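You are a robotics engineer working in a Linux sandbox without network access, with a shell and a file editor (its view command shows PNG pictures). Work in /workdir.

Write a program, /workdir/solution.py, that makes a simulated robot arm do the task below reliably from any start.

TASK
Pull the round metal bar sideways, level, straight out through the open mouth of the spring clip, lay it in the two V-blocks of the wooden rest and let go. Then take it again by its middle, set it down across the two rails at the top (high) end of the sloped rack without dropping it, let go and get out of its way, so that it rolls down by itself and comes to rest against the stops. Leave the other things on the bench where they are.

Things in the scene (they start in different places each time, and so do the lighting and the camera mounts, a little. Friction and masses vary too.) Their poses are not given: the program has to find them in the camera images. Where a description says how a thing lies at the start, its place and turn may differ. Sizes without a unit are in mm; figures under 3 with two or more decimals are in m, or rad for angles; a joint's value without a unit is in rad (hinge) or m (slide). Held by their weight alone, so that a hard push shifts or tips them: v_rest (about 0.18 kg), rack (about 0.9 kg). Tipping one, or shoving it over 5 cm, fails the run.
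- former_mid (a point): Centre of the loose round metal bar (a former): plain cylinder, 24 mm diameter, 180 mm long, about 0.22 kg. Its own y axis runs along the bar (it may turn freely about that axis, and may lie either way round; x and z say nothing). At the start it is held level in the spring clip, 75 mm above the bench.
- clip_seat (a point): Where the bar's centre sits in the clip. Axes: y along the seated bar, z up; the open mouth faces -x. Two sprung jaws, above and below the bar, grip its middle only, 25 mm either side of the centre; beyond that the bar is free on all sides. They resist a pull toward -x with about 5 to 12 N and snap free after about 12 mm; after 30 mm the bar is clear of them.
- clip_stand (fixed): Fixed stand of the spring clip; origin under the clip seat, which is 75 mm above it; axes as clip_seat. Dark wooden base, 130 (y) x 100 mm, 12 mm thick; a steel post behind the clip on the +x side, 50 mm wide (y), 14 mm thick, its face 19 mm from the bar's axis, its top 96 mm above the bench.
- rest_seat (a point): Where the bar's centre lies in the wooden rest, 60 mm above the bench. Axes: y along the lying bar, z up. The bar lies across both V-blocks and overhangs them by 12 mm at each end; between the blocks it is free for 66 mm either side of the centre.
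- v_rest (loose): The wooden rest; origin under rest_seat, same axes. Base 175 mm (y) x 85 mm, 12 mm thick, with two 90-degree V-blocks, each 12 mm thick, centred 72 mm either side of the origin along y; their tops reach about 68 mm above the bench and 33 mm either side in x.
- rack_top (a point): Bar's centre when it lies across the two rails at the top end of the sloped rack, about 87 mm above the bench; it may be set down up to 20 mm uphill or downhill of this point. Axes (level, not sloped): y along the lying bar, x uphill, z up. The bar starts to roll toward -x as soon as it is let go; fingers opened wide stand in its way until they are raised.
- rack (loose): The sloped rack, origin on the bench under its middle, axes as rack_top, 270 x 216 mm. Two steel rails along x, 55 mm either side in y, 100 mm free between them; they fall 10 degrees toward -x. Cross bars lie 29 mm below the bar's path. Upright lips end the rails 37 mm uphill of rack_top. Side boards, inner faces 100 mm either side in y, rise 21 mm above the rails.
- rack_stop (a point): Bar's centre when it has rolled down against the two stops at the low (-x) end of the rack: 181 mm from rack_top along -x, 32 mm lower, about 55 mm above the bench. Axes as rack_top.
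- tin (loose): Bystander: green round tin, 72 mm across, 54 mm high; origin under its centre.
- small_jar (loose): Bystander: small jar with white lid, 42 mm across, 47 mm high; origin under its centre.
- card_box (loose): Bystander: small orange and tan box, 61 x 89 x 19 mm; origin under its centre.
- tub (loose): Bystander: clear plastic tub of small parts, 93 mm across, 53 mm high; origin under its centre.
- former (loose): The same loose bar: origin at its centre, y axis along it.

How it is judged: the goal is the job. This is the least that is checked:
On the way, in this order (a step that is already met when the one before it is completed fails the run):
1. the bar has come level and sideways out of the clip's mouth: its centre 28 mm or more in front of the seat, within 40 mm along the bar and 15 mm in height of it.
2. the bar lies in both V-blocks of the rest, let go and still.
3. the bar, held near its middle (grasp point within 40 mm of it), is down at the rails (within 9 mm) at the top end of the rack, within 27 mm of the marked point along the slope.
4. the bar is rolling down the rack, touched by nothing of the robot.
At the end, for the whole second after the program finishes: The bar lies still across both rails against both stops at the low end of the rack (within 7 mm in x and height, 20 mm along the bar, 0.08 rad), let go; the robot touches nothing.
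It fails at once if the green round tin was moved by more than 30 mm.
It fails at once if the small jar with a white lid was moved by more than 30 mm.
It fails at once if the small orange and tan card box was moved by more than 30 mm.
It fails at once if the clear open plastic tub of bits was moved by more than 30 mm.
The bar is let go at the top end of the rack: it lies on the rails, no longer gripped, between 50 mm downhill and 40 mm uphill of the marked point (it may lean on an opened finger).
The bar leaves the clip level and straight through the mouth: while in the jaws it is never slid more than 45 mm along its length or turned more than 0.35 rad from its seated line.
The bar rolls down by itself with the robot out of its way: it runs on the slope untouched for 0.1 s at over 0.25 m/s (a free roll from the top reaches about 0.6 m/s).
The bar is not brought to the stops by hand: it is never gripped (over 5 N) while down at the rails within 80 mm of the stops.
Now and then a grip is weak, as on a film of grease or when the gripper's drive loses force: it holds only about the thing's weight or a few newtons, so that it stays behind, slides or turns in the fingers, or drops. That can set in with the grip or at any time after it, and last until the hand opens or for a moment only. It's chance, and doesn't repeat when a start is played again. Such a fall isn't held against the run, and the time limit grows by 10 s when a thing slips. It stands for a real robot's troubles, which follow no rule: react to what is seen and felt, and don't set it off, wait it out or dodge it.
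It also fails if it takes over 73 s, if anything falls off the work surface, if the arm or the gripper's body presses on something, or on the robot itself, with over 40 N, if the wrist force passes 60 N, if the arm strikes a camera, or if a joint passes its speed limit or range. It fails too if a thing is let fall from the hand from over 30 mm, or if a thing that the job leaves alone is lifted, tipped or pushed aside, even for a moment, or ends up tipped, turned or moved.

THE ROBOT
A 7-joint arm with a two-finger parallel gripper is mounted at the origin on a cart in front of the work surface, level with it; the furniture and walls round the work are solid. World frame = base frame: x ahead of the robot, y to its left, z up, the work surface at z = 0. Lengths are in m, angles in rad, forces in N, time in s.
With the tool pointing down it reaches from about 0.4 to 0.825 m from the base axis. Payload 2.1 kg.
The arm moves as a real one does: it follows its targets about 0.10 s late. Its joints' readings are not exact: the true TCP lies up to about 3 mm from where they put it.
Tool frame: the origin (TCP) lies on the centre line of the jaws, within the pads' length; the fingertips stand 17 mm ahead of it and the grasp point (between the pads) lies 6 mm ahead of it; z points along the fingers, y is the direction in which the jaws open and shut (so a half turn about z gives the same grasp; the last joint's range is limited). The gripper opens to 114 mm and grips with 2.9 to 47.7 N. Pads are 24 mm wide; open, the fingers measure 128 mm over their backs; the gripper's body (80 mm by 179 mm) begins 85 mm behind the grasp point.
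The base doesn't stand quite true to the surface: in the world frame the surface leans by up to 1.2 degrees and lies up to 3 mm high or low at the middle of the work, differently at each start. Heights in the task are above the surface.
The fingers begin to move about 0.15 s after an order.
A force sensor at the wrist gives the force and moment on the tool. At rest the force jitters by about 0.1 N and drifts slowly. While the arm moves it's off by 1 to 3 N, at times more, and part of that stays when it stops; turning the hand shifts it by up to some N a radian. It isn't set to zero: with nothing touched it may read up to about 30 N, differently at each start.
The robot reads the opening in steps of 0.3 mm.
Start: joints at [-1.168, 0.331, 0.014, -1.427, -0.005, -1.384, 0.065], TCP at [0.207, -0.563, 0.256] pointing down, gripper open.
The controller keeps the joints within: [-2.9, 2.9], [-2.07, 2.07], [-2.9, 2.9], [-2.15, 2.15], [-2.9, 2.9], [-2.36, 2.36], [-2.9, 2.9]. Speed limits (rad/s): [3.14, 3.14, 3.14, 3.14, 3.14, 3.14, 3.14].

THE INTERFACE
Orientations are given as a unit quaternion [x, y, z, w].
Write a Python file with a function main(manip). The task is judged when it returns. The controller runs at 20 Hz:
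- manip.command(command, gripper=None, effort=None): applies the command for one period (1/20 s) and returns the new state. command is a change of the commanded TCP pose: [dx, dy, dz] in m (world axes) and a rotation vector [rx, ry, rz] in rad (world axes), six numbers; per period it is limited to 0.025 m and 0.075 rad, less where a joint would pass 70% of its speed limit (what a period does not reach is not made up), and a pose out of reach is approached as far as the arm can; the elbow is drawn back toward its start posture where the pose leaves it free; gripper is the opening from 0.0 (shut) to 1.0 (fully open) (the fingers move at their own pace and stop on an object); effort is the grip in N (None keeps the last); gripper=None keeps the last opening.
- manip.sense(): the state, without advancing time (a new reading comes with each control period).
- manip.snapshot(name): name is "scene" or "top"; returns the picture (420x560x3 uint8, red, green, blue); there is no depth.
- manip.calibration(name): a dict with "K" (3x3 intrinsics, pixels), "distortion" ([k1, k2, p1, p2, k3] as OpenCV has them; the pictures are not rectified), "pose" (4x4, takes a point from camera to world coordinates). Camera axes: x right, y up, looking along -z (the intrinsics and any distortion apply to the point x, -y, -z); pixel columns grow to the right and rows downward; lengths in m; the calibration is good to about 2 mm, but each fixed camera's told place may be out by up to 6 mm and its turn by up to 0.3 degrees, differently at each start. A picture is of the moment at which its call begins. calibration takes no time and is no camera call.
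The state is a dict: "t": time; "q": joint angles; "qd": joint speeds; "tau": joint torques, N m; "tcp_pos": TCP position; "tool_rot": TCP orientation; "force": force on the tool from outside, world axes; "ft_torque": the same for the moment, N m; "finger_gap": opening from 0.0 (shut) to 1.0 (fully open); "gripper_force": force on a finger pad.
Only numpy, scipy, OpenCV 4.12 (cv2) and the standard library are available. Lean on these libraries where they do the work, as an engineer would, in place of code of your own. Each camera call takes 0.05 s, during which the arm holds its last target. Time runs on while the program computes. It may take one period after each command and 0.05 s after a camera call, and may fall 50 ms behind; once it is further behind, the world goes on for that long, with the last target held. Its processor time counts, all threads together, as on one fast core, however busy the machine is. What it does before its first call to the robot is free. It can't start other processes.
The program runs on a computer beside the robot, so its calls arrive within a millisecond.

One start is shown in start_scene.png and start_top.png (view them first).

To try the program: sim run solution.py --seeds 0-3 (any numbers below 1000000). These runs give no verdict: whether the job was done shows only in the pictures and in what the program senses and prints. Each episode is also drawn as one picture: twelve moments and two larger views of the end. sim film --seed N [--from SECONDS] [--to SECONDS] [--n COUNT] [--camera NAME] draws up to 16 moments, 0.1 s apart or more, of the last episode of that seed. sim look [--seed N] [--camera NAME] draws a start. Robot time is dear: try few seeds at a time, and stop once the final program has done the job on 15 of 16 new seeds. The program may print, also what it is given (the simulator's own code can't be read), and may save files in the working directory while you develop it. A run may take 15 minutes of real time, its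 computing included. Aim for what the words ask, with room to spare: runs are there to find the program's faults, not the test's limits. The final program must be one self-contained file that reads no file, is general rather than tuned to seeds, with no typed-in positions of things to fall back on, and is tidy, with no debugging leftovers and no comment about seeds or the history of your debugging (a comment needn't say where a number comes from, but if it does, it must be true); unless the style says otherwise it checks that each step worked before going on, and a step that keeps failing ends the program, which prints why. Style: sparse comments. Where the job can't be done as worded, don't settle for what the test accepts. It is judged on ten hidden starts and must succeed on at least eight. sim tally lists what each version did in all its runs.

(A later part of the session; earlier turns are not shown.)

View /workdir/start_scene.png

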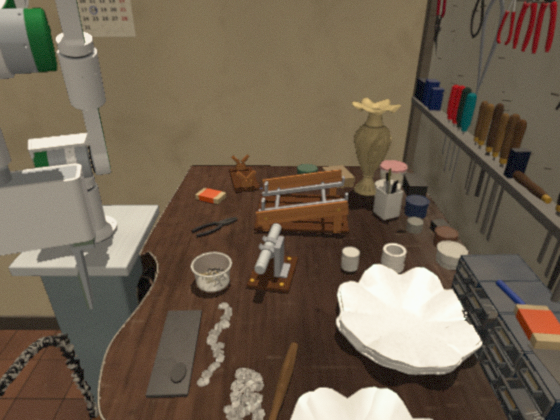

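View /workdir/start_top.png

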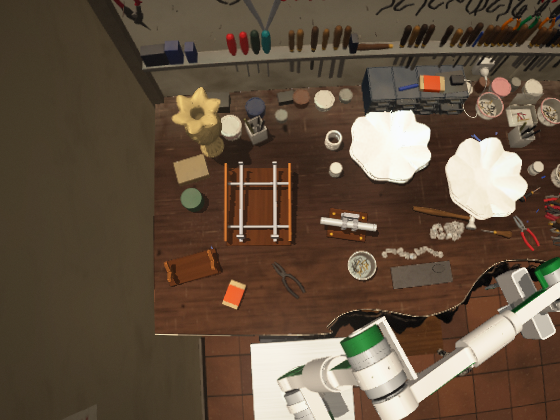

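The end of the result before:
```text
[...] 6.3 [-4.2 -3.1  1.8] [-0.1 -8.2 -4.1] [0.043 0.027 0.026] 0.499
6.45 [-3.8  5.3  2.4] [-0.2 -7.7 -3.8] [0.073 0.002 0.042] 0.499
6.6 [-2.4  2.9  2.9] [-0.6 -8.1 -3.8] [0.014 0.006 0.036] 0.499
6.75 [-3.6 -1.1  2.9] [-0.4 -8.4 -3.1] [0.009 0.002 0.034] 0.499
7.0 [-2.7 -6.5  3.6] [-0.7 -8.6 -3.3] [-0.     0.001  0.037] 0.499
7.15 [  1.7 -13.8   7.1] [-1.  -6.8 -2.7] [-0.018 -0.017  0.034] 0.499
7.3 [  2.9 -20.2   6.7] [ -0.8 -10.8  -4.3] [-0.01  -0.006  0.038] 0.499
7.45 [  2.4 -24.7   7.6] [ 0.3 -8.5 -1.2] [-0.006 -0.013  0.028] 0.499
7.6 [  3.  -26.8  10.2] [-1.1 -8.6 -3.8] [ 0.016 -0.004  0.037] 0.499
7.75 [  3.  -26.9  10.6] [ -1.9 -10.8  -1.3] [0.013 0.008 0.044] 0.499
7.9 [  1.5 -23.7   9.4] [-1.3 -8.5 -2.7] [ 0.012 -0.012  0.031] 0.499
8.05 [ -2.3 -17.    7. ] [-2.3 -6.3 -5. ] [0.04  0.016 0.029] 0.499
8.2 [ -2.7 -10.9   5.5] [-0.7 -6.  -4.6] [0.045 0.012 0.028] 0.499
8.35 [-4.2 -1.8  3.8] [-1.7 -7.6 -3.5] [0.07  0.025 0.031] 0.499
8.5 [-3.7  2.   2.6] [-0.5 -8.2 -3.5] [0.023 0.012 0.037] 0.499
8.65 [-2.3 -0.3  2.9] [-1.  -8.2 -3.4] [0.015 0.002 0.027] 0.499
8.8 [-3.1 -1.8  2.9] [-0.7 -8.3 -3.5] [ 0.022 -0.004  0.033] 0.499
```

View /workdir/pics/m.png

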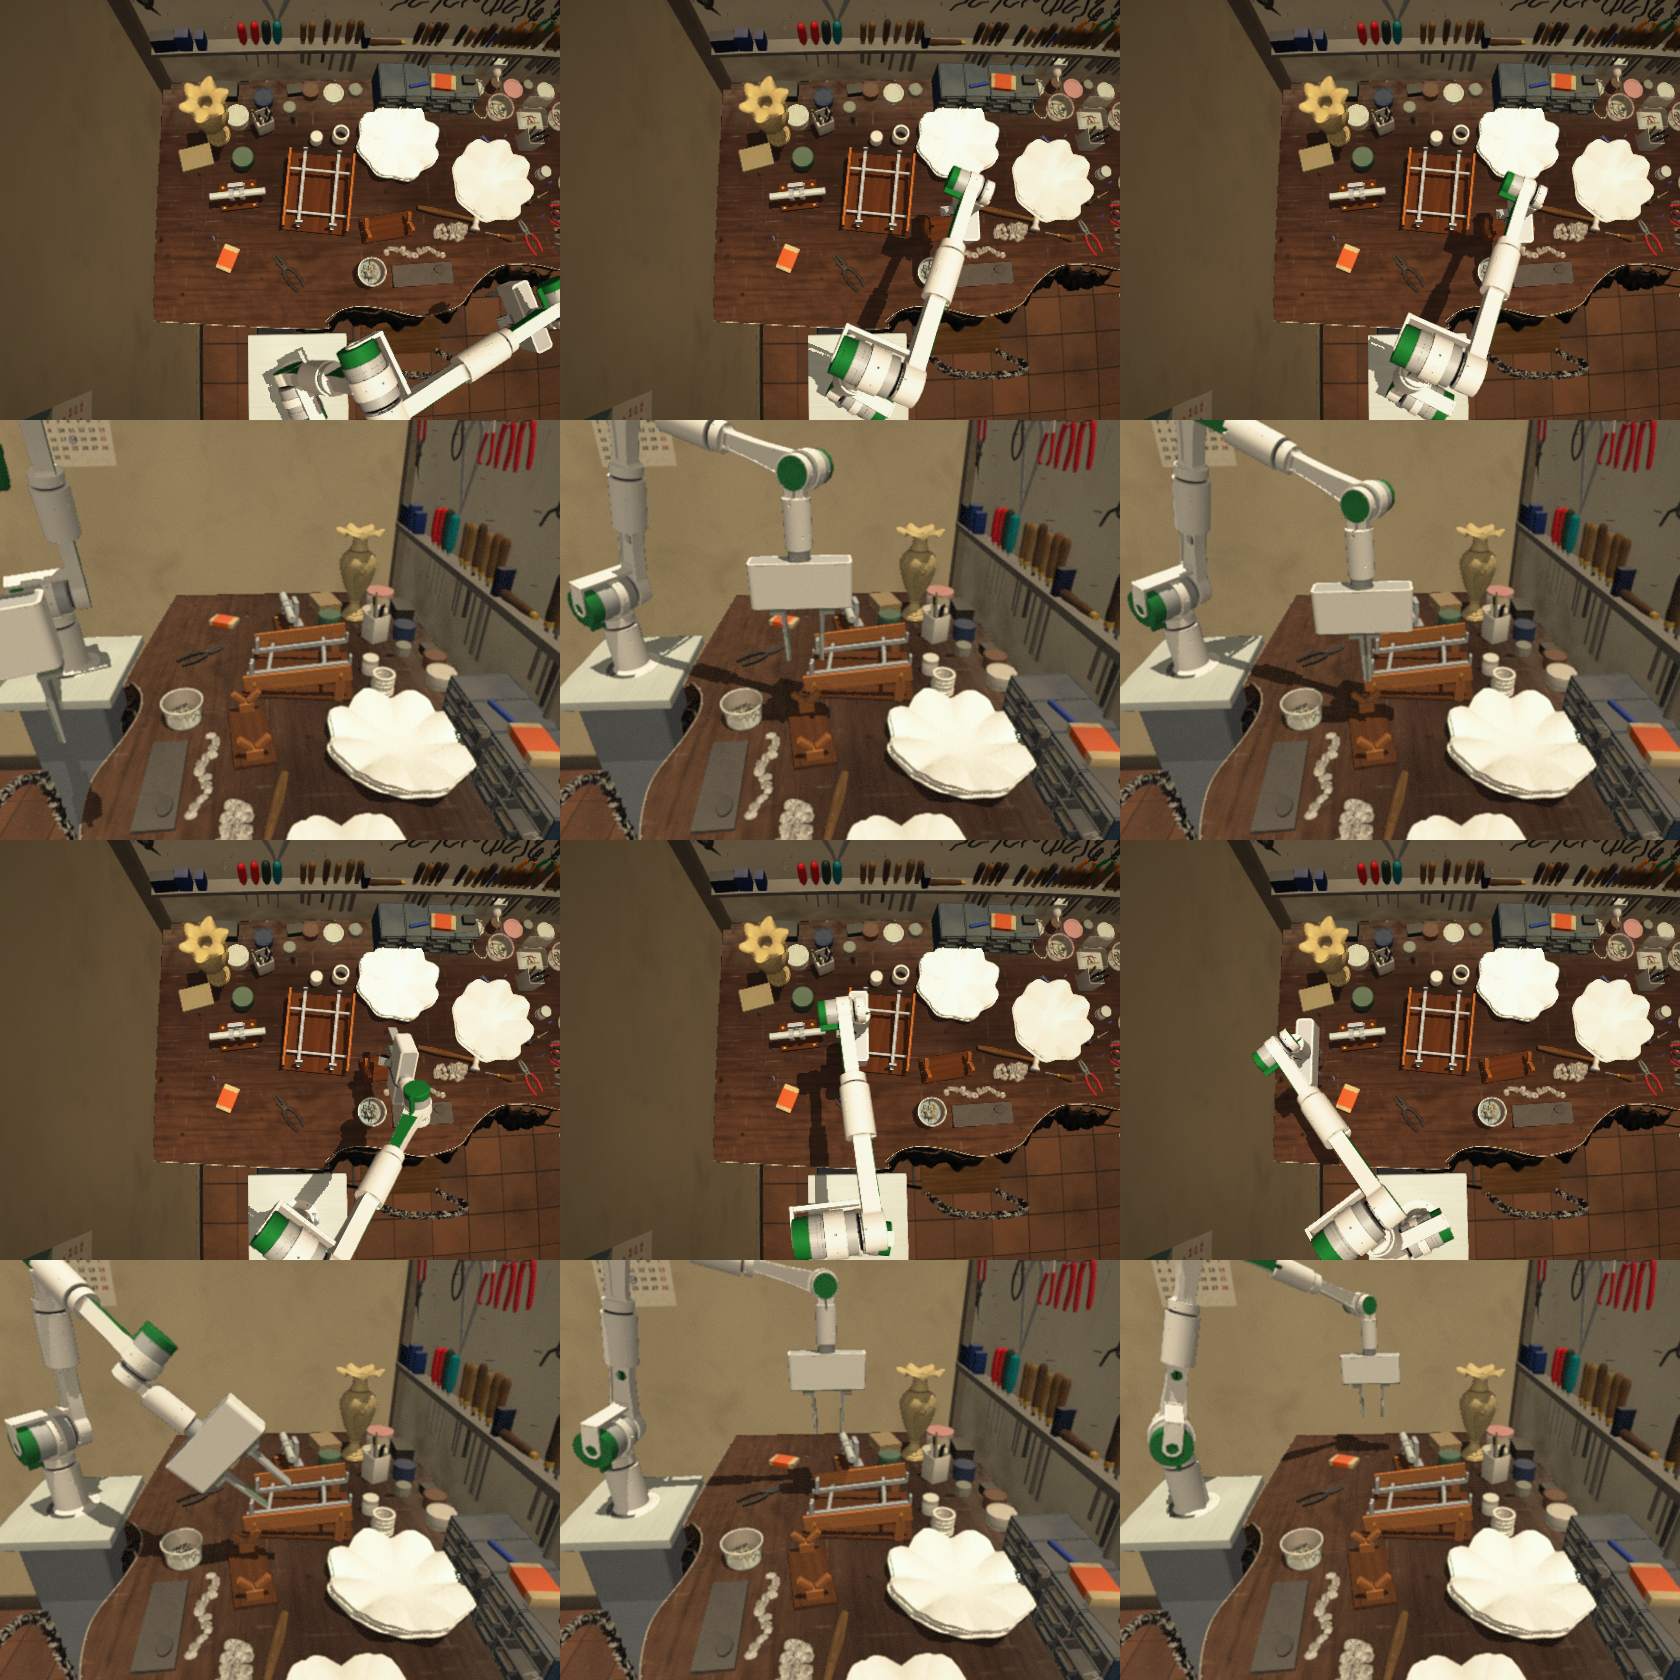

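```bash
cd /workdir; cat > dev.py <<'E'
import pickle,glob,cv2,numpy as np
def load(): 
    return {int(f[6:-4]):pickle.load(open(f,'rb')) for f in sorted(glob.glob('data/s*.pkl'),key=lambda f:int(f[6:-4]))}
def proj(cal,P):
    T=cal['pose'];p=(P-T[:3,3])@T[:3,:3];x=p[...,0]/-p[...,2];y=p[...,1]/p[...,2]
    k=1+cal['distortion'][0]*(x*x+y*y);K=cal['K']
    return np.stack([K[0,0]*x*k+K[0,2],K[1,1]*y*k+K[1,2]],-1)
def warp(im,cal,z,res=.002,x=(.85,.3),y=(.55,-.5)):
    X,Y=np.meshgrid(np.arange(x[0],x[1],-res),np.arange(y[0],y[1],-res),indexing='ij')
    uv=proj(cal,np.stack([X,Y,X*0+z],-1)).astype(np.float32)
    return cv2.remap(im,uv,None,cv2.INTER_CUBIC)
E
python3 -c "
from dev import *
D=load();rows=[]
for s in (0,2,9,11,13,20):
    d=D[s];im=np.mean(d['top'],0).astype(np.float32);w=np.clip(warp(im,d['top_cal'],.03),0,255)
    L=np.log(w+4);f=L[...,0]-L[...,2]
    g=lambda a,lo,hi:np.repeat(np.clip((a-lo)/(hi-lo)*255,0,255)[...,None],3,2)
    rows.append(np.hstack([w[...,::-1],g(f,0,1.8),g(L[...,2],2,5.6)]))
cv2.imwrite('pics/m.png',np.vstack(rows))"
```

View /workdir/pics/m.png

```text
[ WARN:0@0.169] global loadsave.cpp:1063 imwrite_ Unsupported depth image for selected encoder is fallbacked to CV_8U.
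```

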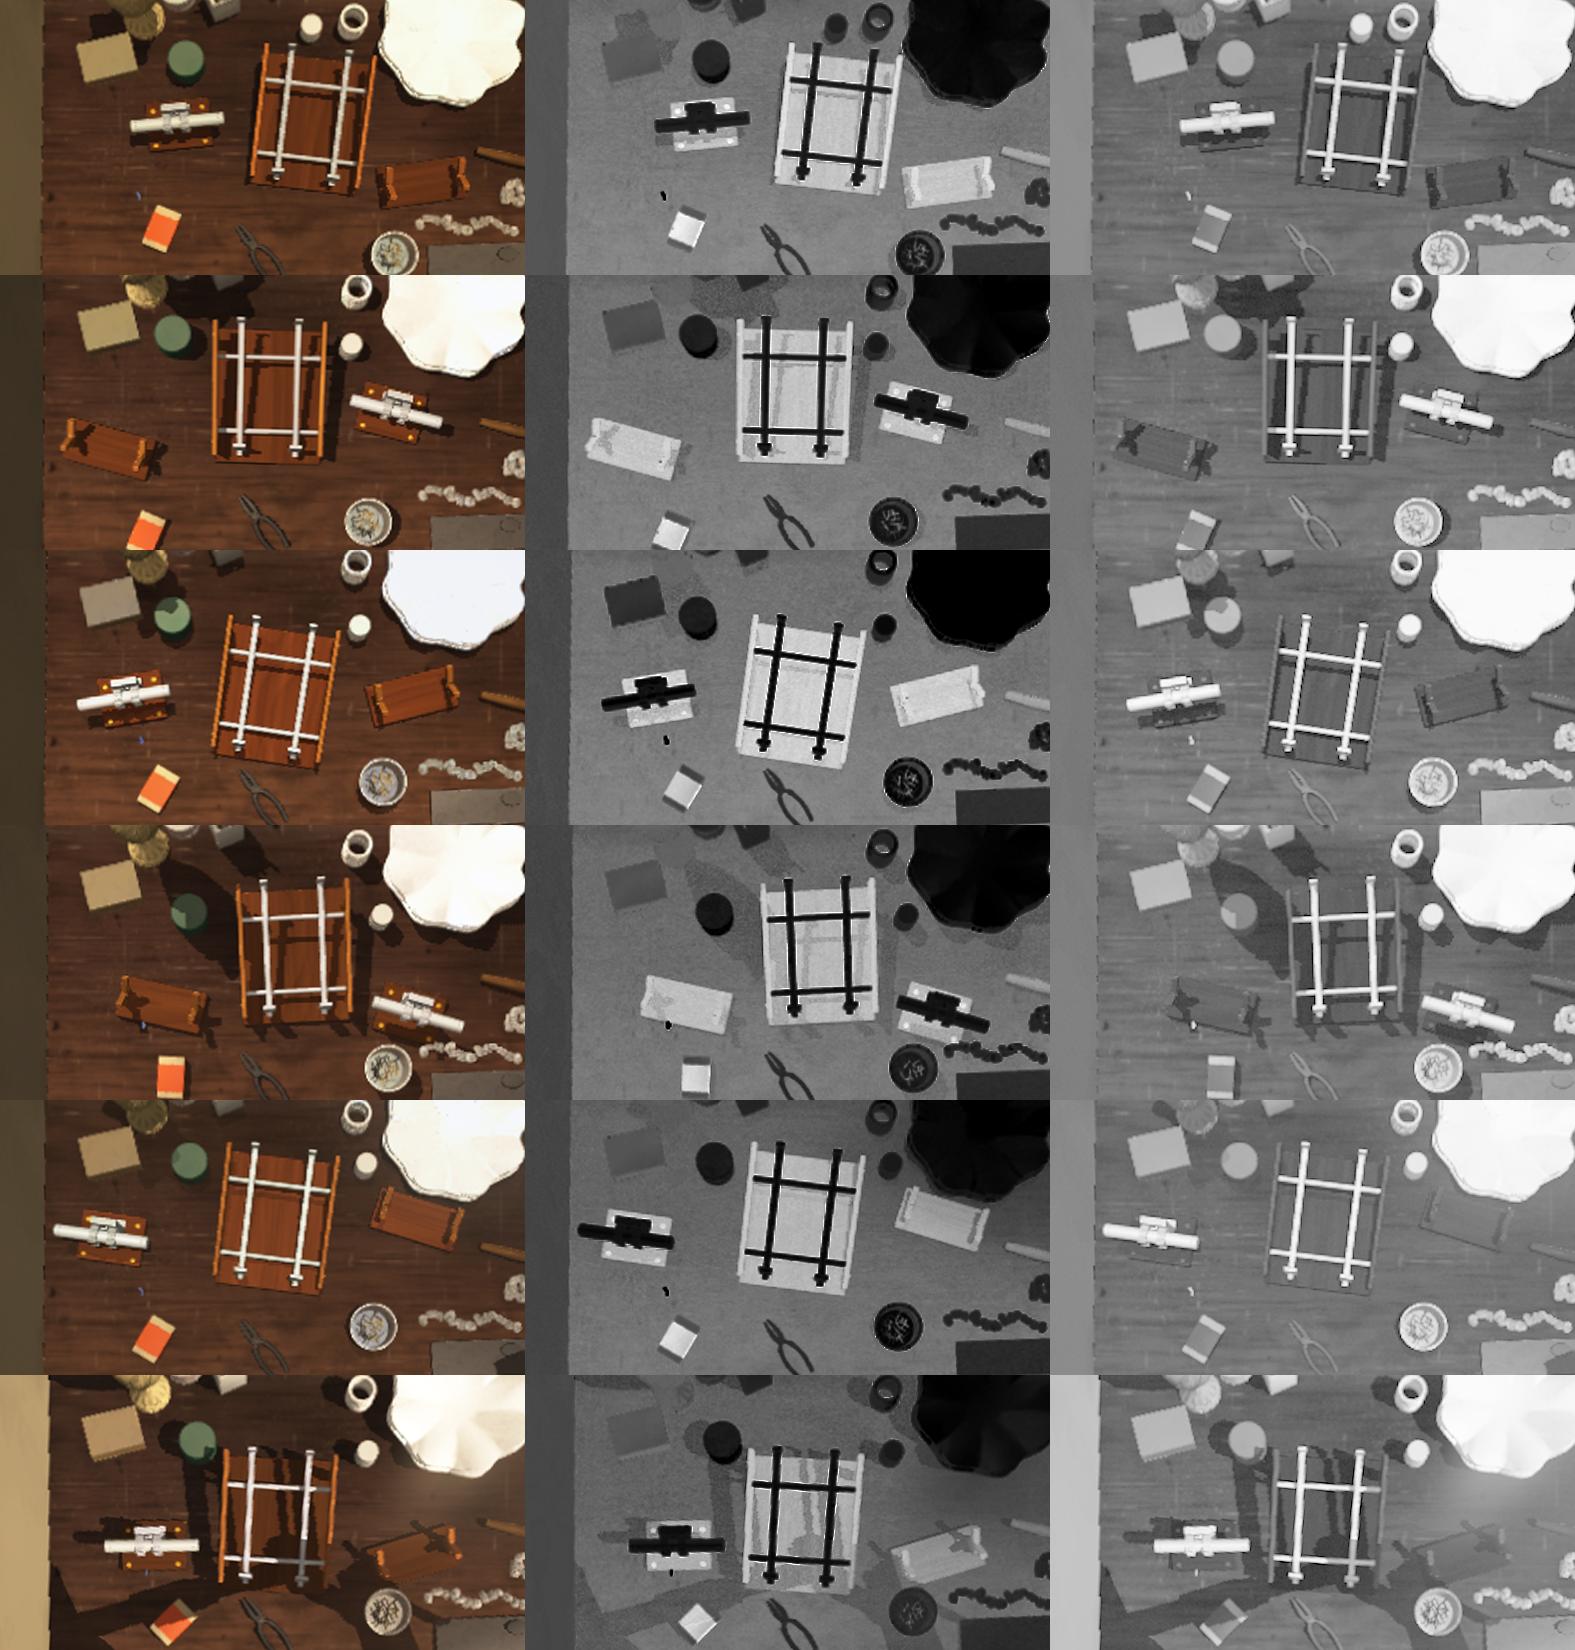

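```bash
cd /workdir; cat > vis.py <<'E'
import itertools
import cv2
import numpy as np
from scipy.optimize import least_squares
from scipy.spatial.transform import Rotation

MM = 1e-3
UP = np.array([0.0, 0.0, 1.0])
BAR_R, BAR_HALF = 0.012, 0.090
CLIP_Z, REST_Z, RACK_TOP_Z = 0.075, 0.060, 0.087
SLOPE = np.radians(10)
WOOD, STEEL = 1.0, -1.0

def box(x, y, z, shear=0.0):
    p = np.array(list(itertools.product(x, y, z)), float) * MM
    p[:, 2] += shear * p[:, 0]
    return p

def rod(half=BAR_HALF):
    a = np.arange(12) * np.pi / 6
    return np.array([(BAR_R * np.cos(t), y, BAR_R * np.sin(t)) for y in (-half, half) for t in a])

def both(y0, y1):
    return (y0, y1), (-y1, -y0)

TAN = np.tan(SLOPE)
# rack frame: origin under rack_top
RACK = ([(WOOD, box((-225, 45), (-108, 108), (0, 10)))]
    + [(WOOD, box((-215, 42), y, (55, 96), TAN)) for y in both(100, 108)]
    + [(STEEL, box((x - 5, x + 5), (-100, 100), (50, 58), TAN)) for x in (-175, -25)]
    + [(STEEL, box((-215, 42), y, (65, 75), TAN)) for y in both(50, 60)]
    + [(STEEL, box((-201, -193), y, (75, 105), TAN)) for y in both(45, 65)]
    + [(STEEL, box((37, 42), y, (75, 93), TAN)) for y in both(49, 61)])
REST = ([(WOOD, box((-42.5, 42.5), (-87.5, 87.5), (0, 12)))]
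    + [(WOOD, box((-15, 15), y, (12, 40))) for y in both(66, 78)]
    + [(WOOD, box((0, s * 33), y, (31, 39), s * 0.9)) for y in both(66, 78) for s in (-1, 1)])
CLIP = [(WOOD, box((-40, 60), (-65, 65), (0, 12))),
    (STEEL, box((19, 33), (-25, 25), (12, 96))),
    (STEEL, box((-18, 19), (-25, 25), (60, 90))),
    (STEEL, rod() + CLIP_Z * UP)]

def turn(yaw):
    return Rotation.from_rotvec(yaw * UP).as_matrix()

class View:
    RES = 0.003
    def __init__(self, image, cal):
        self.cal = cal
        rgb = image.astype(np.float32) + 1.5
        self.warm = np.log(rgb[..., 0] / rgb[..., 2])
        self.rgb = rgb
    def project(self, points):
        pose, k = self.cal["pose"], self.cal["K"]
        p = (points - pose[:3, 3]) @ pose[:3, :3]
        xy = p[..., :2] / p[..., 2:] * (-1, 1)
        r2 = (xy ** 2).sum(-1, keepdims=True)
        k1, k2 = self.cal["distortion"][:2]
        return xy * (1 + k1 * r2 + k2 * r2 ** 2) * k.diagonal()[:2] + k[:2, 2]
    def grid(self, z):
        x, y = np.meshgrid(np.arange(0.2, 0.95, self.RES), np.arange(-0.6, 0.62, self.RES), indexing="ij")
        return np.dstack([x, y, np.full_like(x, z)])
    def sample(self, image, points):
        return cv2.remap(image, self.project(points).astype(np.float32), None, cv2.INTER_LINEAR, borderMode=cv2.BORDER_REPLICATE)
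    def material(self):
        bench = np.median(self.sample(self.warm, self.grid(0)))
        return np.clip((self.warm - bench) / 0.55, -1, 1)
    def render(self, parts, pixels):
        out = np.zeros(len(pixels))
        for value, points in parts:
            uv = self.project(points)
            hull = uv[cv2.convexHull(uv.astype(np.float32), returnPoints=False)[:, 0]]
            edge = np.roll(hull, -1, 0) - hull
            normal = edge[:, ::-1] * (1, -1) / (np.linalg.norm(edge, axis=1, keepdims=True) + 1e-9)
            outside = (normal @ pixels.T - (normal * hull).sum(1, keepdims=True)).max(0)
            cover = np.clip(0.5 - (outside - 0.4 * (value == STEEL)) / 2, 0, 1)
            out += cover * (value - out)
        return out
    def near(self, parts, margin):
        mask = np.zeros(self.warm.shape, np.uint8)
        for _, points in parts:
            cv2.fillConvexPoly(mask, cv2.convexHull(self.project(points).round().astype(np.int32)), 1)
        rows, cols = np.nonzero(cv2.dilate(mask, np.ones((2 * margin + 1,) * 2, np.uint8)))
        return np.c_[cols, rows]
    def locate(self, model, z):
        material, grid = self.material(), self.grid(z)
        flat = self.sample(material, grid)
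        half = int(max(np.linalg.norm(p[:, :2], axis=1).max() for _, p in model) / self.RES) + 2
        best = (-np.inf,)
        for yaw in np.arange(-0.6, 0.61, 0.06):
            template = np.zeros((2 * half + 1,) * 2, np.float32)
            for value, p in model:
                cells = (p @ turn(yaw).T)[:, 1::-1] / self.RES + half
                cv2.fillConvexPoly(template, cv2.convexHull(cells.round().astype(np.int32)), value)
            inside = cv2.dilate((template != 0).astype(np.uint8), np.ones((9, 9), np.uint8))
            template -= inside * template.sum() / inside.sum()
            score = cv2.filter2D(flat, -1, template / np.linalg.norm(template), borderType=cv2.BORDER_CONSTANT)
            _, top, _, (col, row) = cv2.minMaxLoc(score)
            if top > best[0]:
                best = top, [*grid[row, col, :2], yaw]
        def place(q):
            return [(v, p @ turn(q[2]).T + (q[0], q[1], 0)) for v, p in model]
        pose = best[1]
        for margin in (5, 3):
            pixels = self.near(place(pose), margin)
            seen = material[pixels[:, 1], pixels[:, 0]]
            def residual(q):
                drawn = self.render(place(q), pixels)
                basis = np.c_[np.maximum(drawn, 0), np.minimum(drawn, 0), np.ones(len(drawn))]
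                return basis @ np.linalg.solve(basis.T @ basis, basis.T @ seen) - seen
            pose = least_squares(residual, pose, x_scale=(1, 1, 10), loss="soft_l1", f_scale=0.3, max_nfev=8, ftol=1e-4).x
        return pose, np.corrcoef(self.render(place(pose), pixels), seen)[0, 1]
E
cat > t1.py <<'E'
from dev import *;import vis,time
from vis import *
cv2.setNumThreads(1)
D=load();acc={}
for s,d in D.items():
    im=np.mean(d['top'],0);v=View(im,d['top_cal']);t=time.time();o=[]
    for n,m,zs in (('rack',RACK,(.05,'s')),('rest',REST,(.012,.062)),('clip',CLIP,(.06,.012))):
        p,c=v.locate(m,zs[0]);o+=[n,p.round(4),round(c,2)]
        for k,z in enumerate(zs):
            xs=np.arange(.07,-.25,-.0005) if n=='rack' else np.arange(.08,-.08,-.0005)
            X,Y=np.meshgrid(xs,np.arange(.13,-.13,-.0005),indexing='ij')
            Z=.075+TAN*X if z=='s' else X*0+z
            if n=='rack' and k==0: Z=X*0+.01
            P=np.dstack([X,Y,Z])@turn(p[2]).T+(p[0],p[1],0)
            acc.setdefault((n,k),[]).append(v.sample(v.rgb,P))
    print(s,*o,round(time.time()-t,2))
def f(k):
    a=np.clip((np.mean(acc[k],0)/255)**.7*255,0,255).astype(np.uint8)[...,::-1].copy()
    x0=70 if k[0]=='rack' else 80
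    for x in range(-240,81,10):
        r=(x0-x)*2;cv2.line(a,(0,r),(15 if x%50==0 else 7,r),(0,255,0));cv2.line(a,(255,r),(265,r),(0,255,0))
        if x%50==0:cv2.putText(a,str(x),(16,r+4),0,.4,(0,255,0))
    for y in range(-120,121,10):cv2.line(a,(260-2*y,0),(260-2*y,15 if y%50==0 else 7),(0,255,0))
    return a
cv2.imwrite('pics/m.png',cv2.resize(np.vstack([np.hstack([f((n,0)),f((n,1))]) for n in('rack','rest','clip')]),None,fx=1.3,fy=1.3))
E
OMP_NUM_THREADS=1 python3 t1.py
```

View /workdir/pics/m.png

```text
Traceback (most recent call last):
  File "/workdir/t1.py", line 8, in <module>
    p,c=v.locate(m,zs[0]);o+=[n,p.round(4),round(c,2)]
        ~~~~~~~~^^^^^^^^^
  File "/workdir/vis.py", line 110, in locate
    pose = least_squares(residual, pose, x_scale=(1, 1, 10), loss="soft_l1", f_scale=0.3, max_nfev=8, ftol=1e-4).x
           ~~~~~~~~~~~~~^^^^^^^^^^^^^^^^^^^^^^^^^^^^^^^^^^^^^^^^^^^^^^^^^^^^^^^^^^^^^^^^^^^^^^^^^^^^^^^^^^^^^^^^
  File "/workdir/vis.py", line 109, in residual
    return basis @ np.linalg.solve(basis.T @ basis, basis.T @ seen) - seen
                   ~~~~~~~~~~~~~~~^^^^^^^^^^^^^^^^^^^^^^^^^^^^^^^^^
numpy.linalg.LinAlgError: Singular matrix
```

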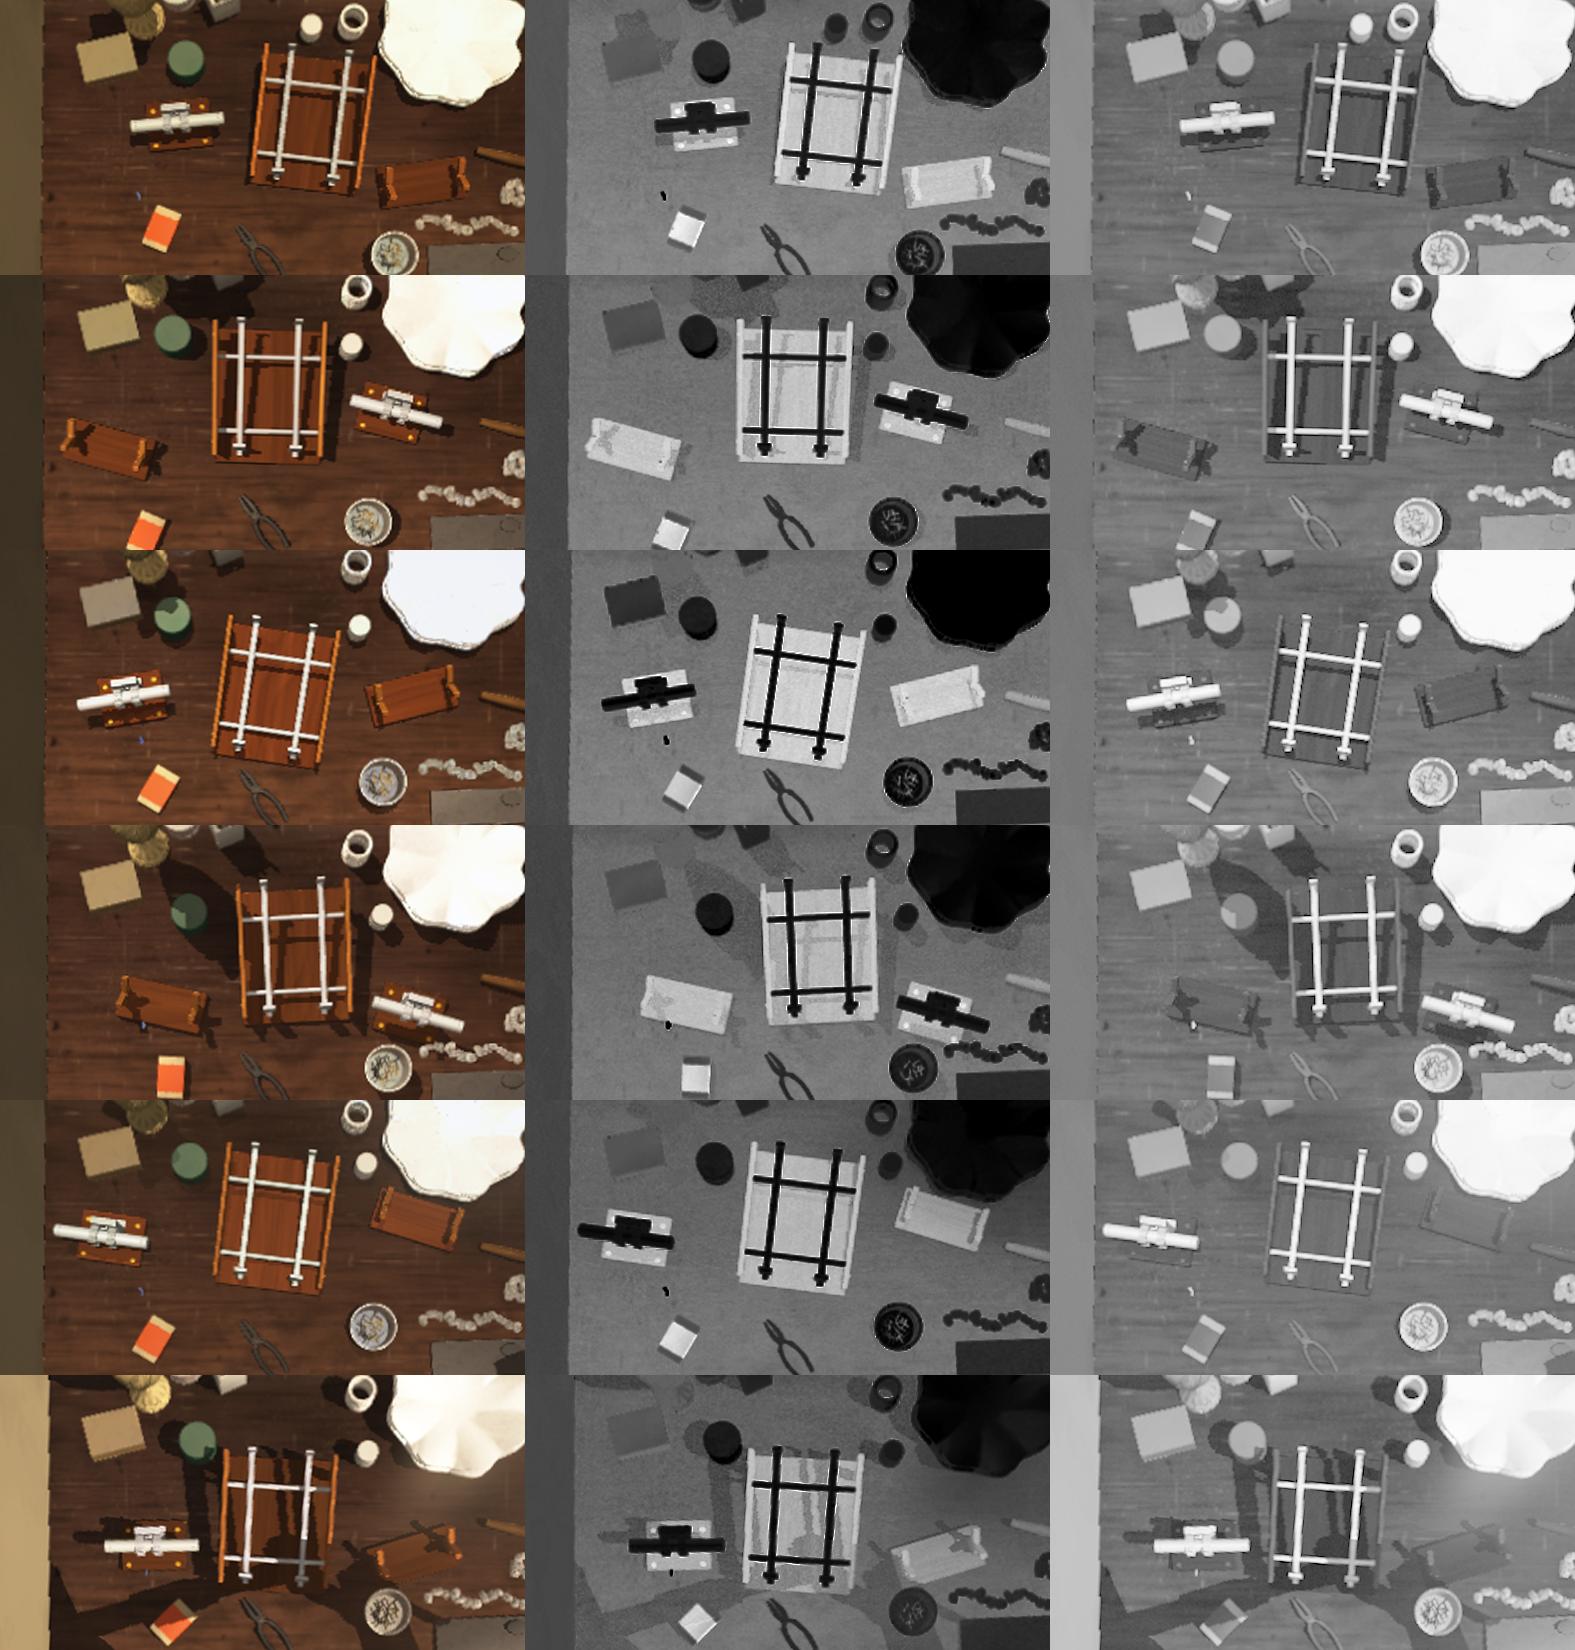

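```bash
cd /workdir; python3 - <<'E'
s=open('vis.py').read()
s=s.replace("np.linalg.solve(basis.T @ basis, basis.T @ seen)","np.linalg.lstsq(basis, seen, rcond=None)[0]")
s=s.replace("material, grid = self.material(), self.grid(z)","material, grid = self.mat, self.grid(z)")
s=s.replace("self.rgb = rgb","self.rgb = rgb; self.mat=self.material()")
s=s.replace("        return pose, np.corr","        u=self.near(place(pose),1); self.mat[u[:,1],u[:,0]]=0\n        return pose, np.corr")
open('vis.py','w').write(s)
s=open('t1.py').read()
s=s.replace("('rest',REST,(.012,.062)),('clip',CLIP,(.06,.012))","('clip',CLIP,(.075,.012)),('rest',REST,(.012,.062))")
open('t1.py','w').write(s)
E
OMP_NUM_THREADS=1 python3 t1.py
```

View /workdir/pics/m.png

```text
0 rack [ 0.7009 -0.0821 -0.1186] 0.81 clip [0.5962 0.193  0.0951] 0.95 rest [ 0.489  -0.2996  0.1355] 0.96 0.67
1 rack [0.6876 0.0446 0.1012] 0.81 clip [ 0.5134 -0.305  -0.2932] 0.96 rest [0.509  0.3033 0.1336] 0.95 0.6
2 rack [ 0.7067  0.0116 -0.0226] 0.82 clip [ 0.5691 -0.2316 -0.2481] 0.95 rest [ 0.5067  0.339  -0.2704] 0.97 0.59
4 rack [ 0.6659  0.0388 -0.0256] 0.8 clip [ 0.5671 -0.1907 -0.249 ] 0.94 rest [ 0.4374  0.3136 -0.2002] 0.98 0.58
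9 rack [ 0.6558 -0.0121 -0.1498] 0.81 clip [0.5481 0.2884 0.1695] 0.94 rest [ 0.5629 -0.2781  0.2496] 0.97 0.6
10 rack [ 0.704  -0.0082  0.0191] 0.8 clip [ 0.5514 -0.3088 -0.2044] 0.94 rest [0.5319 0.2415 0.1993] 0.97 0.59
11 rack [ 0.6866 -0.0325  0.0495] 0.8 clip [ 0.4665 -0.2703 -0.2861] 0.92 rest [ 0.4957  0.2313 -0.2233] 0.95 0.75
13 rack [ 0.7013 -0.0115 -0.128 ] 0.81 clip [ 0.5686  0.3336 -0.1452] 0.94 rest [ 0.6158 -0.2861 -0.302 ] 0.9 0.62
14 rack [0.6612 0.0232 0.0494] 0.8 clip [0.5414 0.292  0.2188] 0.94 rest [ 0.5536 -0.2195  0.1365] 0.97 0.59
20 rack [ 0.6483 -0.0068 -0.0549] 0.8 clip [0.5029 0.2451 0.0103] 0.94 rest [ 0.4897 -0.2832  0.2757] 0.82 0.67
```

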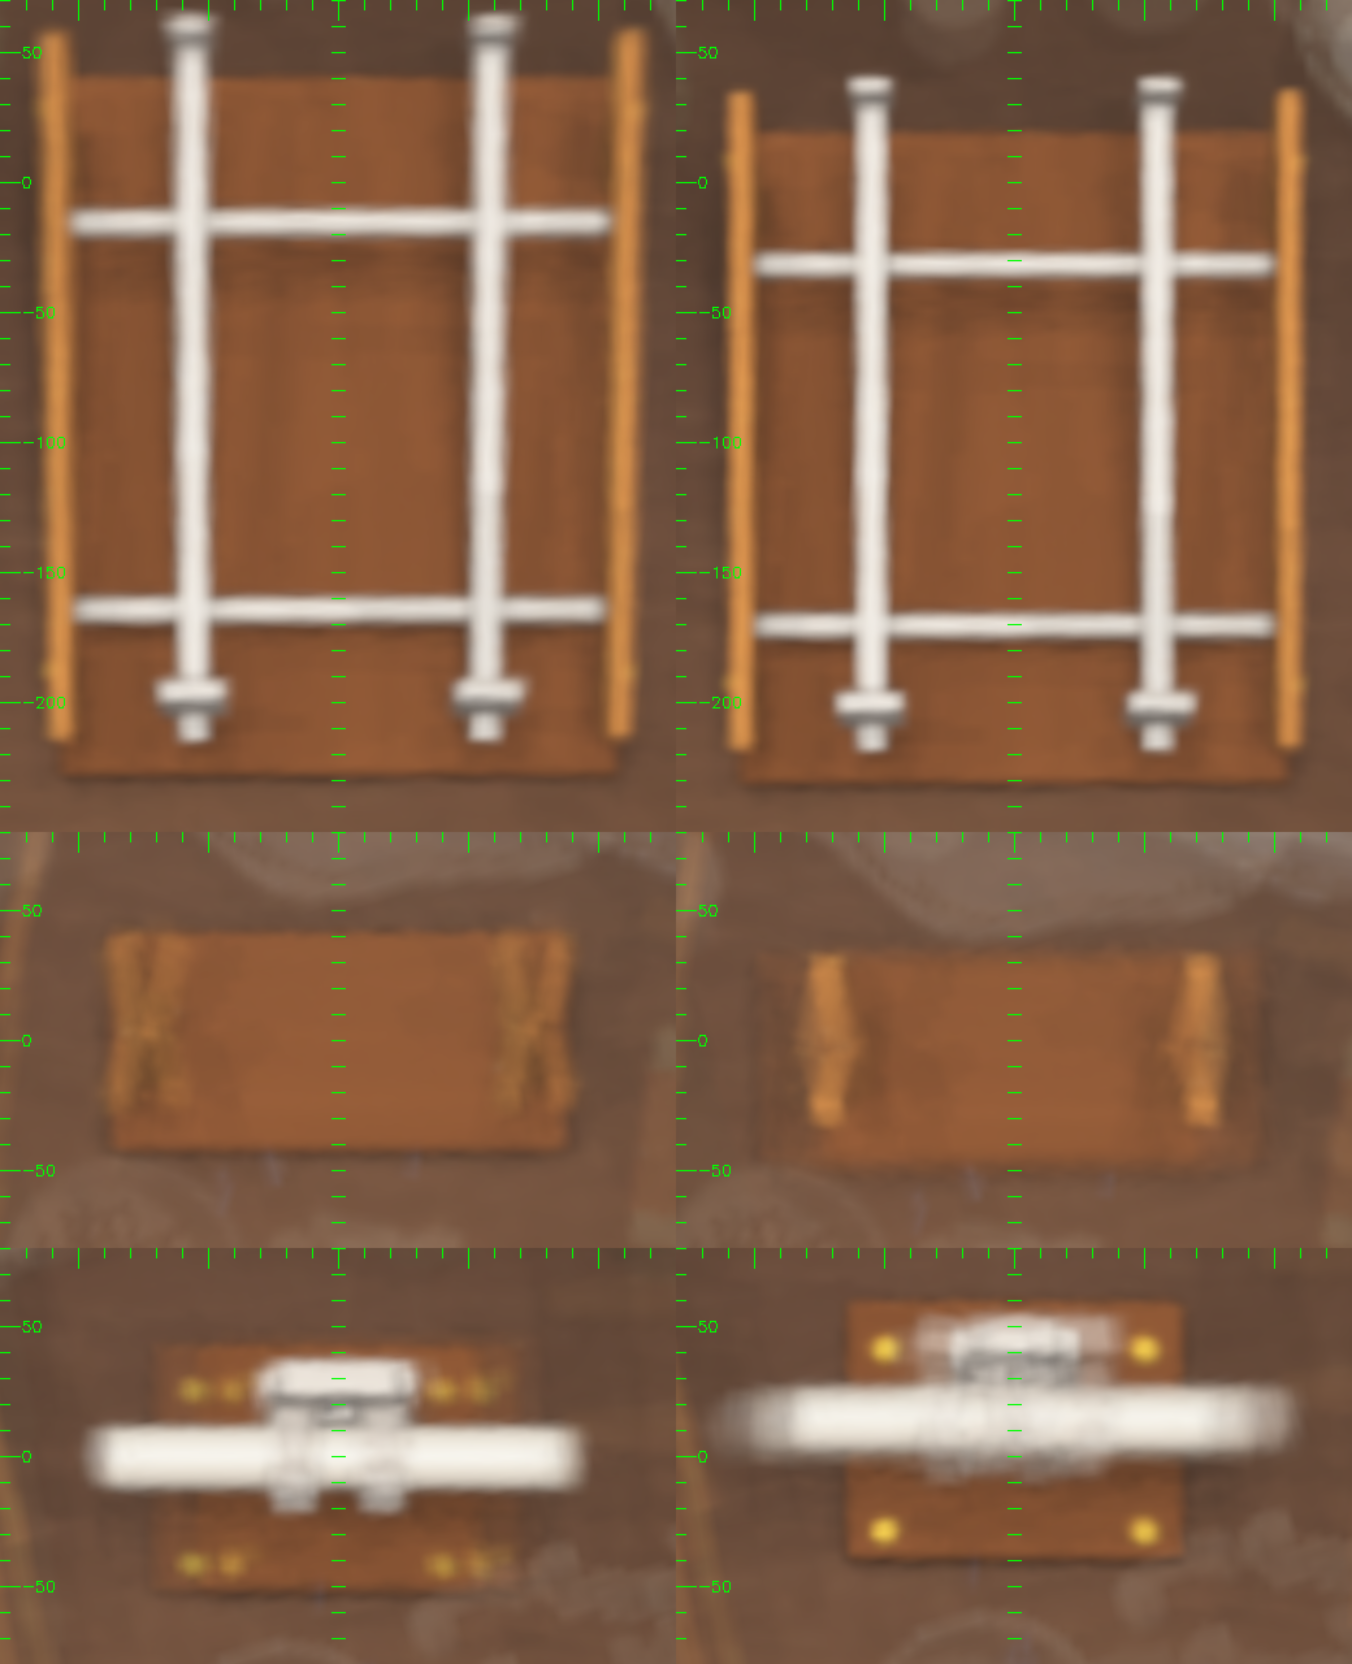

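```bash
cd /workdir; python3 - <<'E'
s=open('vis.py').read()
s=s.replace("(-225, 45)","(-224, 46)").replace("(-215, 42)","(-214, 40)").replace("(-175, -25)","(-163, -21)").replace("(x - 5, x + 5), (-100, 100), (50, 58)","(x - 4, x + 4), (-100, 100), (50, 58)").replace("both(45, 65)","both(43, 67)").replace("both(49, 61)","both(47, 63)").replace("both(100, 108)","both(100, 109)")
open('vis.py','w').write(s)
E
OMP_NUM_THREADS=1 python3 t1.py | cut -c1-50
cat > nominal.py <<'E'
DOWN=Rotation.from_matrix([[0,-1,0],[-1,0,0],[0,0,-1]])
class Arm:
    def __init__(s,m):
        s.m=m;s.s=m.sense();s.sync();s.g=None;s.e=None
    def sync(s):
        s.p=s.s['tcp_pos'].copy();s.r=Rotation.from_quat(s.s['tool_rot'])
    def step(s,p=None,r=None):
        p=s.p if p is None else p;r=s.r if r is None else r
        s.s=s.m.command(np.r_[p-s.p,(r*s.r.inv()).as_rotvec()],gripper=s.g,effort=s.e);s.p,s.r=p,r
    def wait(s,T):
        for _ in range(round(T*20)):s.step()
    def move(s,p,yaw=None,v=.25):
        p0,r0=s.p,s.r;r=r0 if yaw is None else Rotation.from_rotvec(yaw*UP)*DOWN
        w=(r*r0.inv()).as_rotvec();d=np.linalg.norm(p-p0)
        n=int(20*max(d/v,np.linalg.norm(w)/.8,np.sqrt(d*5),.15))+1
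        for i in range(1,n+1):
            u=(1-np.cos(np.pi*i/n))/2;s.step(p0+(p-p0)*u,Rotation.from_rotvec(w*u)*r0)
    def trim(s):
        s.wait(.35);p,r=s.p,s.r;s.sync();s.step(p,r)
    def touch(s,d,L,v=.015,F=3):
        f=[]
        for _ in range(4):s.step();f.append(s.s['force'])
        f0=np.mean(f,0)
        for i in range(int(L/v*20)):
            s.step(s.p+d*v/20)
            if -(s.s['force']-f0)@d>F:return s.s['tcp_pos'].copy()
        print('no touch');raise SystemExit
def run(m):
    a=Arm(m);note=m.note
    v=View(np.mean([m.snapshot('top') for _ in range(2)],0),m.calibration('top'));m.snapshot('scene')
    rack=v.locate(RACK,.05)[0];clip=v.locate(CLIP,.075)[0];rest=v.locate(REST,.012)[0]
    print(rack,clip,rest)
    def at(o,x,y,z):return turn(o[2])@(x,y,z)+(o[0],o[1],0)
    ex,ey,_=turn(clip[2]).T
    a.g=.009/.114;a.e=20
    a.move(at(clip,.026,0,.17),clip[2],.35);a.move(at(clip,.026,0,.096+.017+.016));a.trim();note('ztouch')
    dz=a.touch(-UP,.035)[2]-.017-.096
    a.move(at(clip,.026,0,.119+dz));a.move(at(clip,.026,.054,.119+dz));a.move(at(clip,.026,.054,.107+dz));note('ytouch')
    dy=(a.touch(-ey,.035)-at(clip,0,0,0))@ey-.037
    a.move(at(clip,.026,.044+dy,.112+dz));a.g=.06/.114;a.move(at(clip,0,.044+dy,.115+dz));a.wait(.3)
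    a.move(at(clip,0,.044+dy,.079+dz));a.wait(.3);note('close')
    f0=a.s['force'];a.g=0;a.e=4;a.wait(.6)
    for i in range(16):
        f=(a.s['force']-f0)@ex;a.step(a.p+ex*np.clip(f*.0003,-.001,.001))
    a.e=45;a.wait(.4);dx=(a.s['tcp_pos']-at(clip,0,0,0))@ex
    print('d',dx,dy,dz);bias=dx*ex+dy*ey;note('pull')
    a.move(a.p-.042*ex,v=.035);a.wait(.2);m.snapshot('scene');m.snapshot('top');note('lift')
    a.move(a.p+.07*UP);m.snapshot('scene');m.snapshot('top');note('carry')
    a.move(at(rest,0,.043,.15)+bias,rest[2]);a.move(at(rest,0,.043,.085)+bias);a.trim();m.snapshot('scene');m.snapshot('top');note('lower')
    z=a.touch(-UP,.045)[2];print('rest z',z-.064);a.wait(.3);note('open');a.g=.05/.114;a.wait(.6)
    a.move(a.p+.08*UP);a.move(np.array([.45,rest[1]-np.sign(rest[1])*.25,.2]));a.wait(.2);m.snapshot('scene');m.snapshot('top')
    a.move(at(rest,0,0,.13)+bias);a.move(at(rest,0,0,z-.001)+bias);a.trim();note('close2')
    f0=a.s['force'];a.g=0;a.e=45;a.wait(.8);note('lift2')
    a.move(at(rest,0,0,.15)+bias);m.snapshot('scene');m.snapshot('top');a.move(at(rack,0,0,.15)+bias,rack[2]);m.snapshot('scene');m.snapshot('top');a.move(at(rack,0,0,.11)+bias);a.trim();note('lower2')
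    z=a.touch(-UP,.045)[2];print('rack z',z-.091);a.wait(.3);note('open2');a.g=.036/.114;a.wait(.5)
    a.move(a.p+.08*UP);a.move(np.array([.5,-.3,.22]));a.wait(.5);m.snapshot('scene');m.snapshot('top')
E
cat > harness.py <<'E'

import pickle, time as _time
class _Rec:
    def __init__(s,m): s.m=m;s.log=[];s.shots=[];s.notes=[]
    def command(s,c,gripper=None,effort=None):
        st=s.m.command(c,gripper=gripper,effort=effort);s.log.append(dict(st,c=np.array(c),g=gripper,e=effort));return st
    def sense(s): return s.m.sense()
    def calibration(s,n): return s.m.calibration(n)
    def snapshot(s,n):
        st=s.m.sense();im=s.m.snapshot(n);s.shots.append((n,st,im));return im
    def note(s,t): s.notes.append((s.m.sense()['t'],t))
def main(manip):
    r=_Rec(manip)
    try: run(r)
    finally:
        f='data/r_%d.pkl'%(_time.time()*1000%1e8);print(f)
        pickle.dump(dict(log=r.log,shots=r.shots,notes=r.notes,cal={n:manip.calibration(n) for n in('top','scene')}),open(f,'wb'))
E
cat > show.py <<'E'
import pickle,sys,numpy as np
d=pickle.load(open(sys.argv[1],'rb'));t0,t1,k=float(sys.argv[2]),float(sys.argv[3]),int(sys.argv[4])
np.set_printoptions(suppress=True,linewidth=200);n=list(d['notes']);l0=d['log'][0]
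for l in d['log'][::k]:
    while n and n[0][0]<l['t']:
        a=n.pop(0)
        if t0<=a[0]<=t1:print('--',a)
    if t0<=l['t']<=t1:print('%.2f'%l['t'],(l['tcp_pos']*1e3).round(1),(l['force']-l0['force']).round(1),((l['ft_torque']-l0['ft_torque'])*1e3).round().astype(int),'%.1f %.1f'%(l['finger_gap']*114,l['gripper_force']))
E
cat vis.py nominal.py harness.py > try.py; sim run try.py --seeds 1
```

```text
0 rack [ 0.6961 -0.0815 -0.118 ] 0.95 clip [0.5962
1 rack [0.6827 0.0441 0.1012] 0.95 clip [ 0.5134 -
2 rack [ 0.7014  0.0116 -0.023 ] 0.95 clip [ 0.569
4 rack [ 0.6612  0.0389 -0.0255] 0.95 clip [ 0.567
9 rack [ 0.651  -0.0114 -0.1492] 0.96 clip [0.5481
10 rack [ 0.6997 -0.0084  0.0186] 0.94 clip [ 0.55
11 rack [ 0.6819 -0.0326  0.0505] 0.95 clip [ 0.46
13 rack [ 0.6966 -0.0109 -0.1281] 0.96 clip [ 0.56
14 rack [0.6563 0.0229 0.049 ] 0.95 clip [0.5414 0
20 rack [ 0.6433 -0.0067 -0.056 ] 0.93 clip [0.502
seed 1: ran (34.52 s, 0.42 s of it while the program computed)
  peaks (forces smoothed over 0.04 s; joint_speed as a share of its limit): {'wrist_N': 8.73, 'joint_speed': 0.42}
  printed:
    [ 0.69615529 -0.08147244 -0.11806491] [0.59624962 0.19295826 0.09456844] [ 0.48900579 -0.29954876  0.13571383]
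    d 0.0037617016368496244 -0.004627823225381092 -0.0006973531386360865
    rest z 0.002206959910770759
    rack z -0.002580499271136516
    data/r_18242305.pkl
seed 1 drawn, picture: /workdir/pics/film_12_1.png
1 run
```

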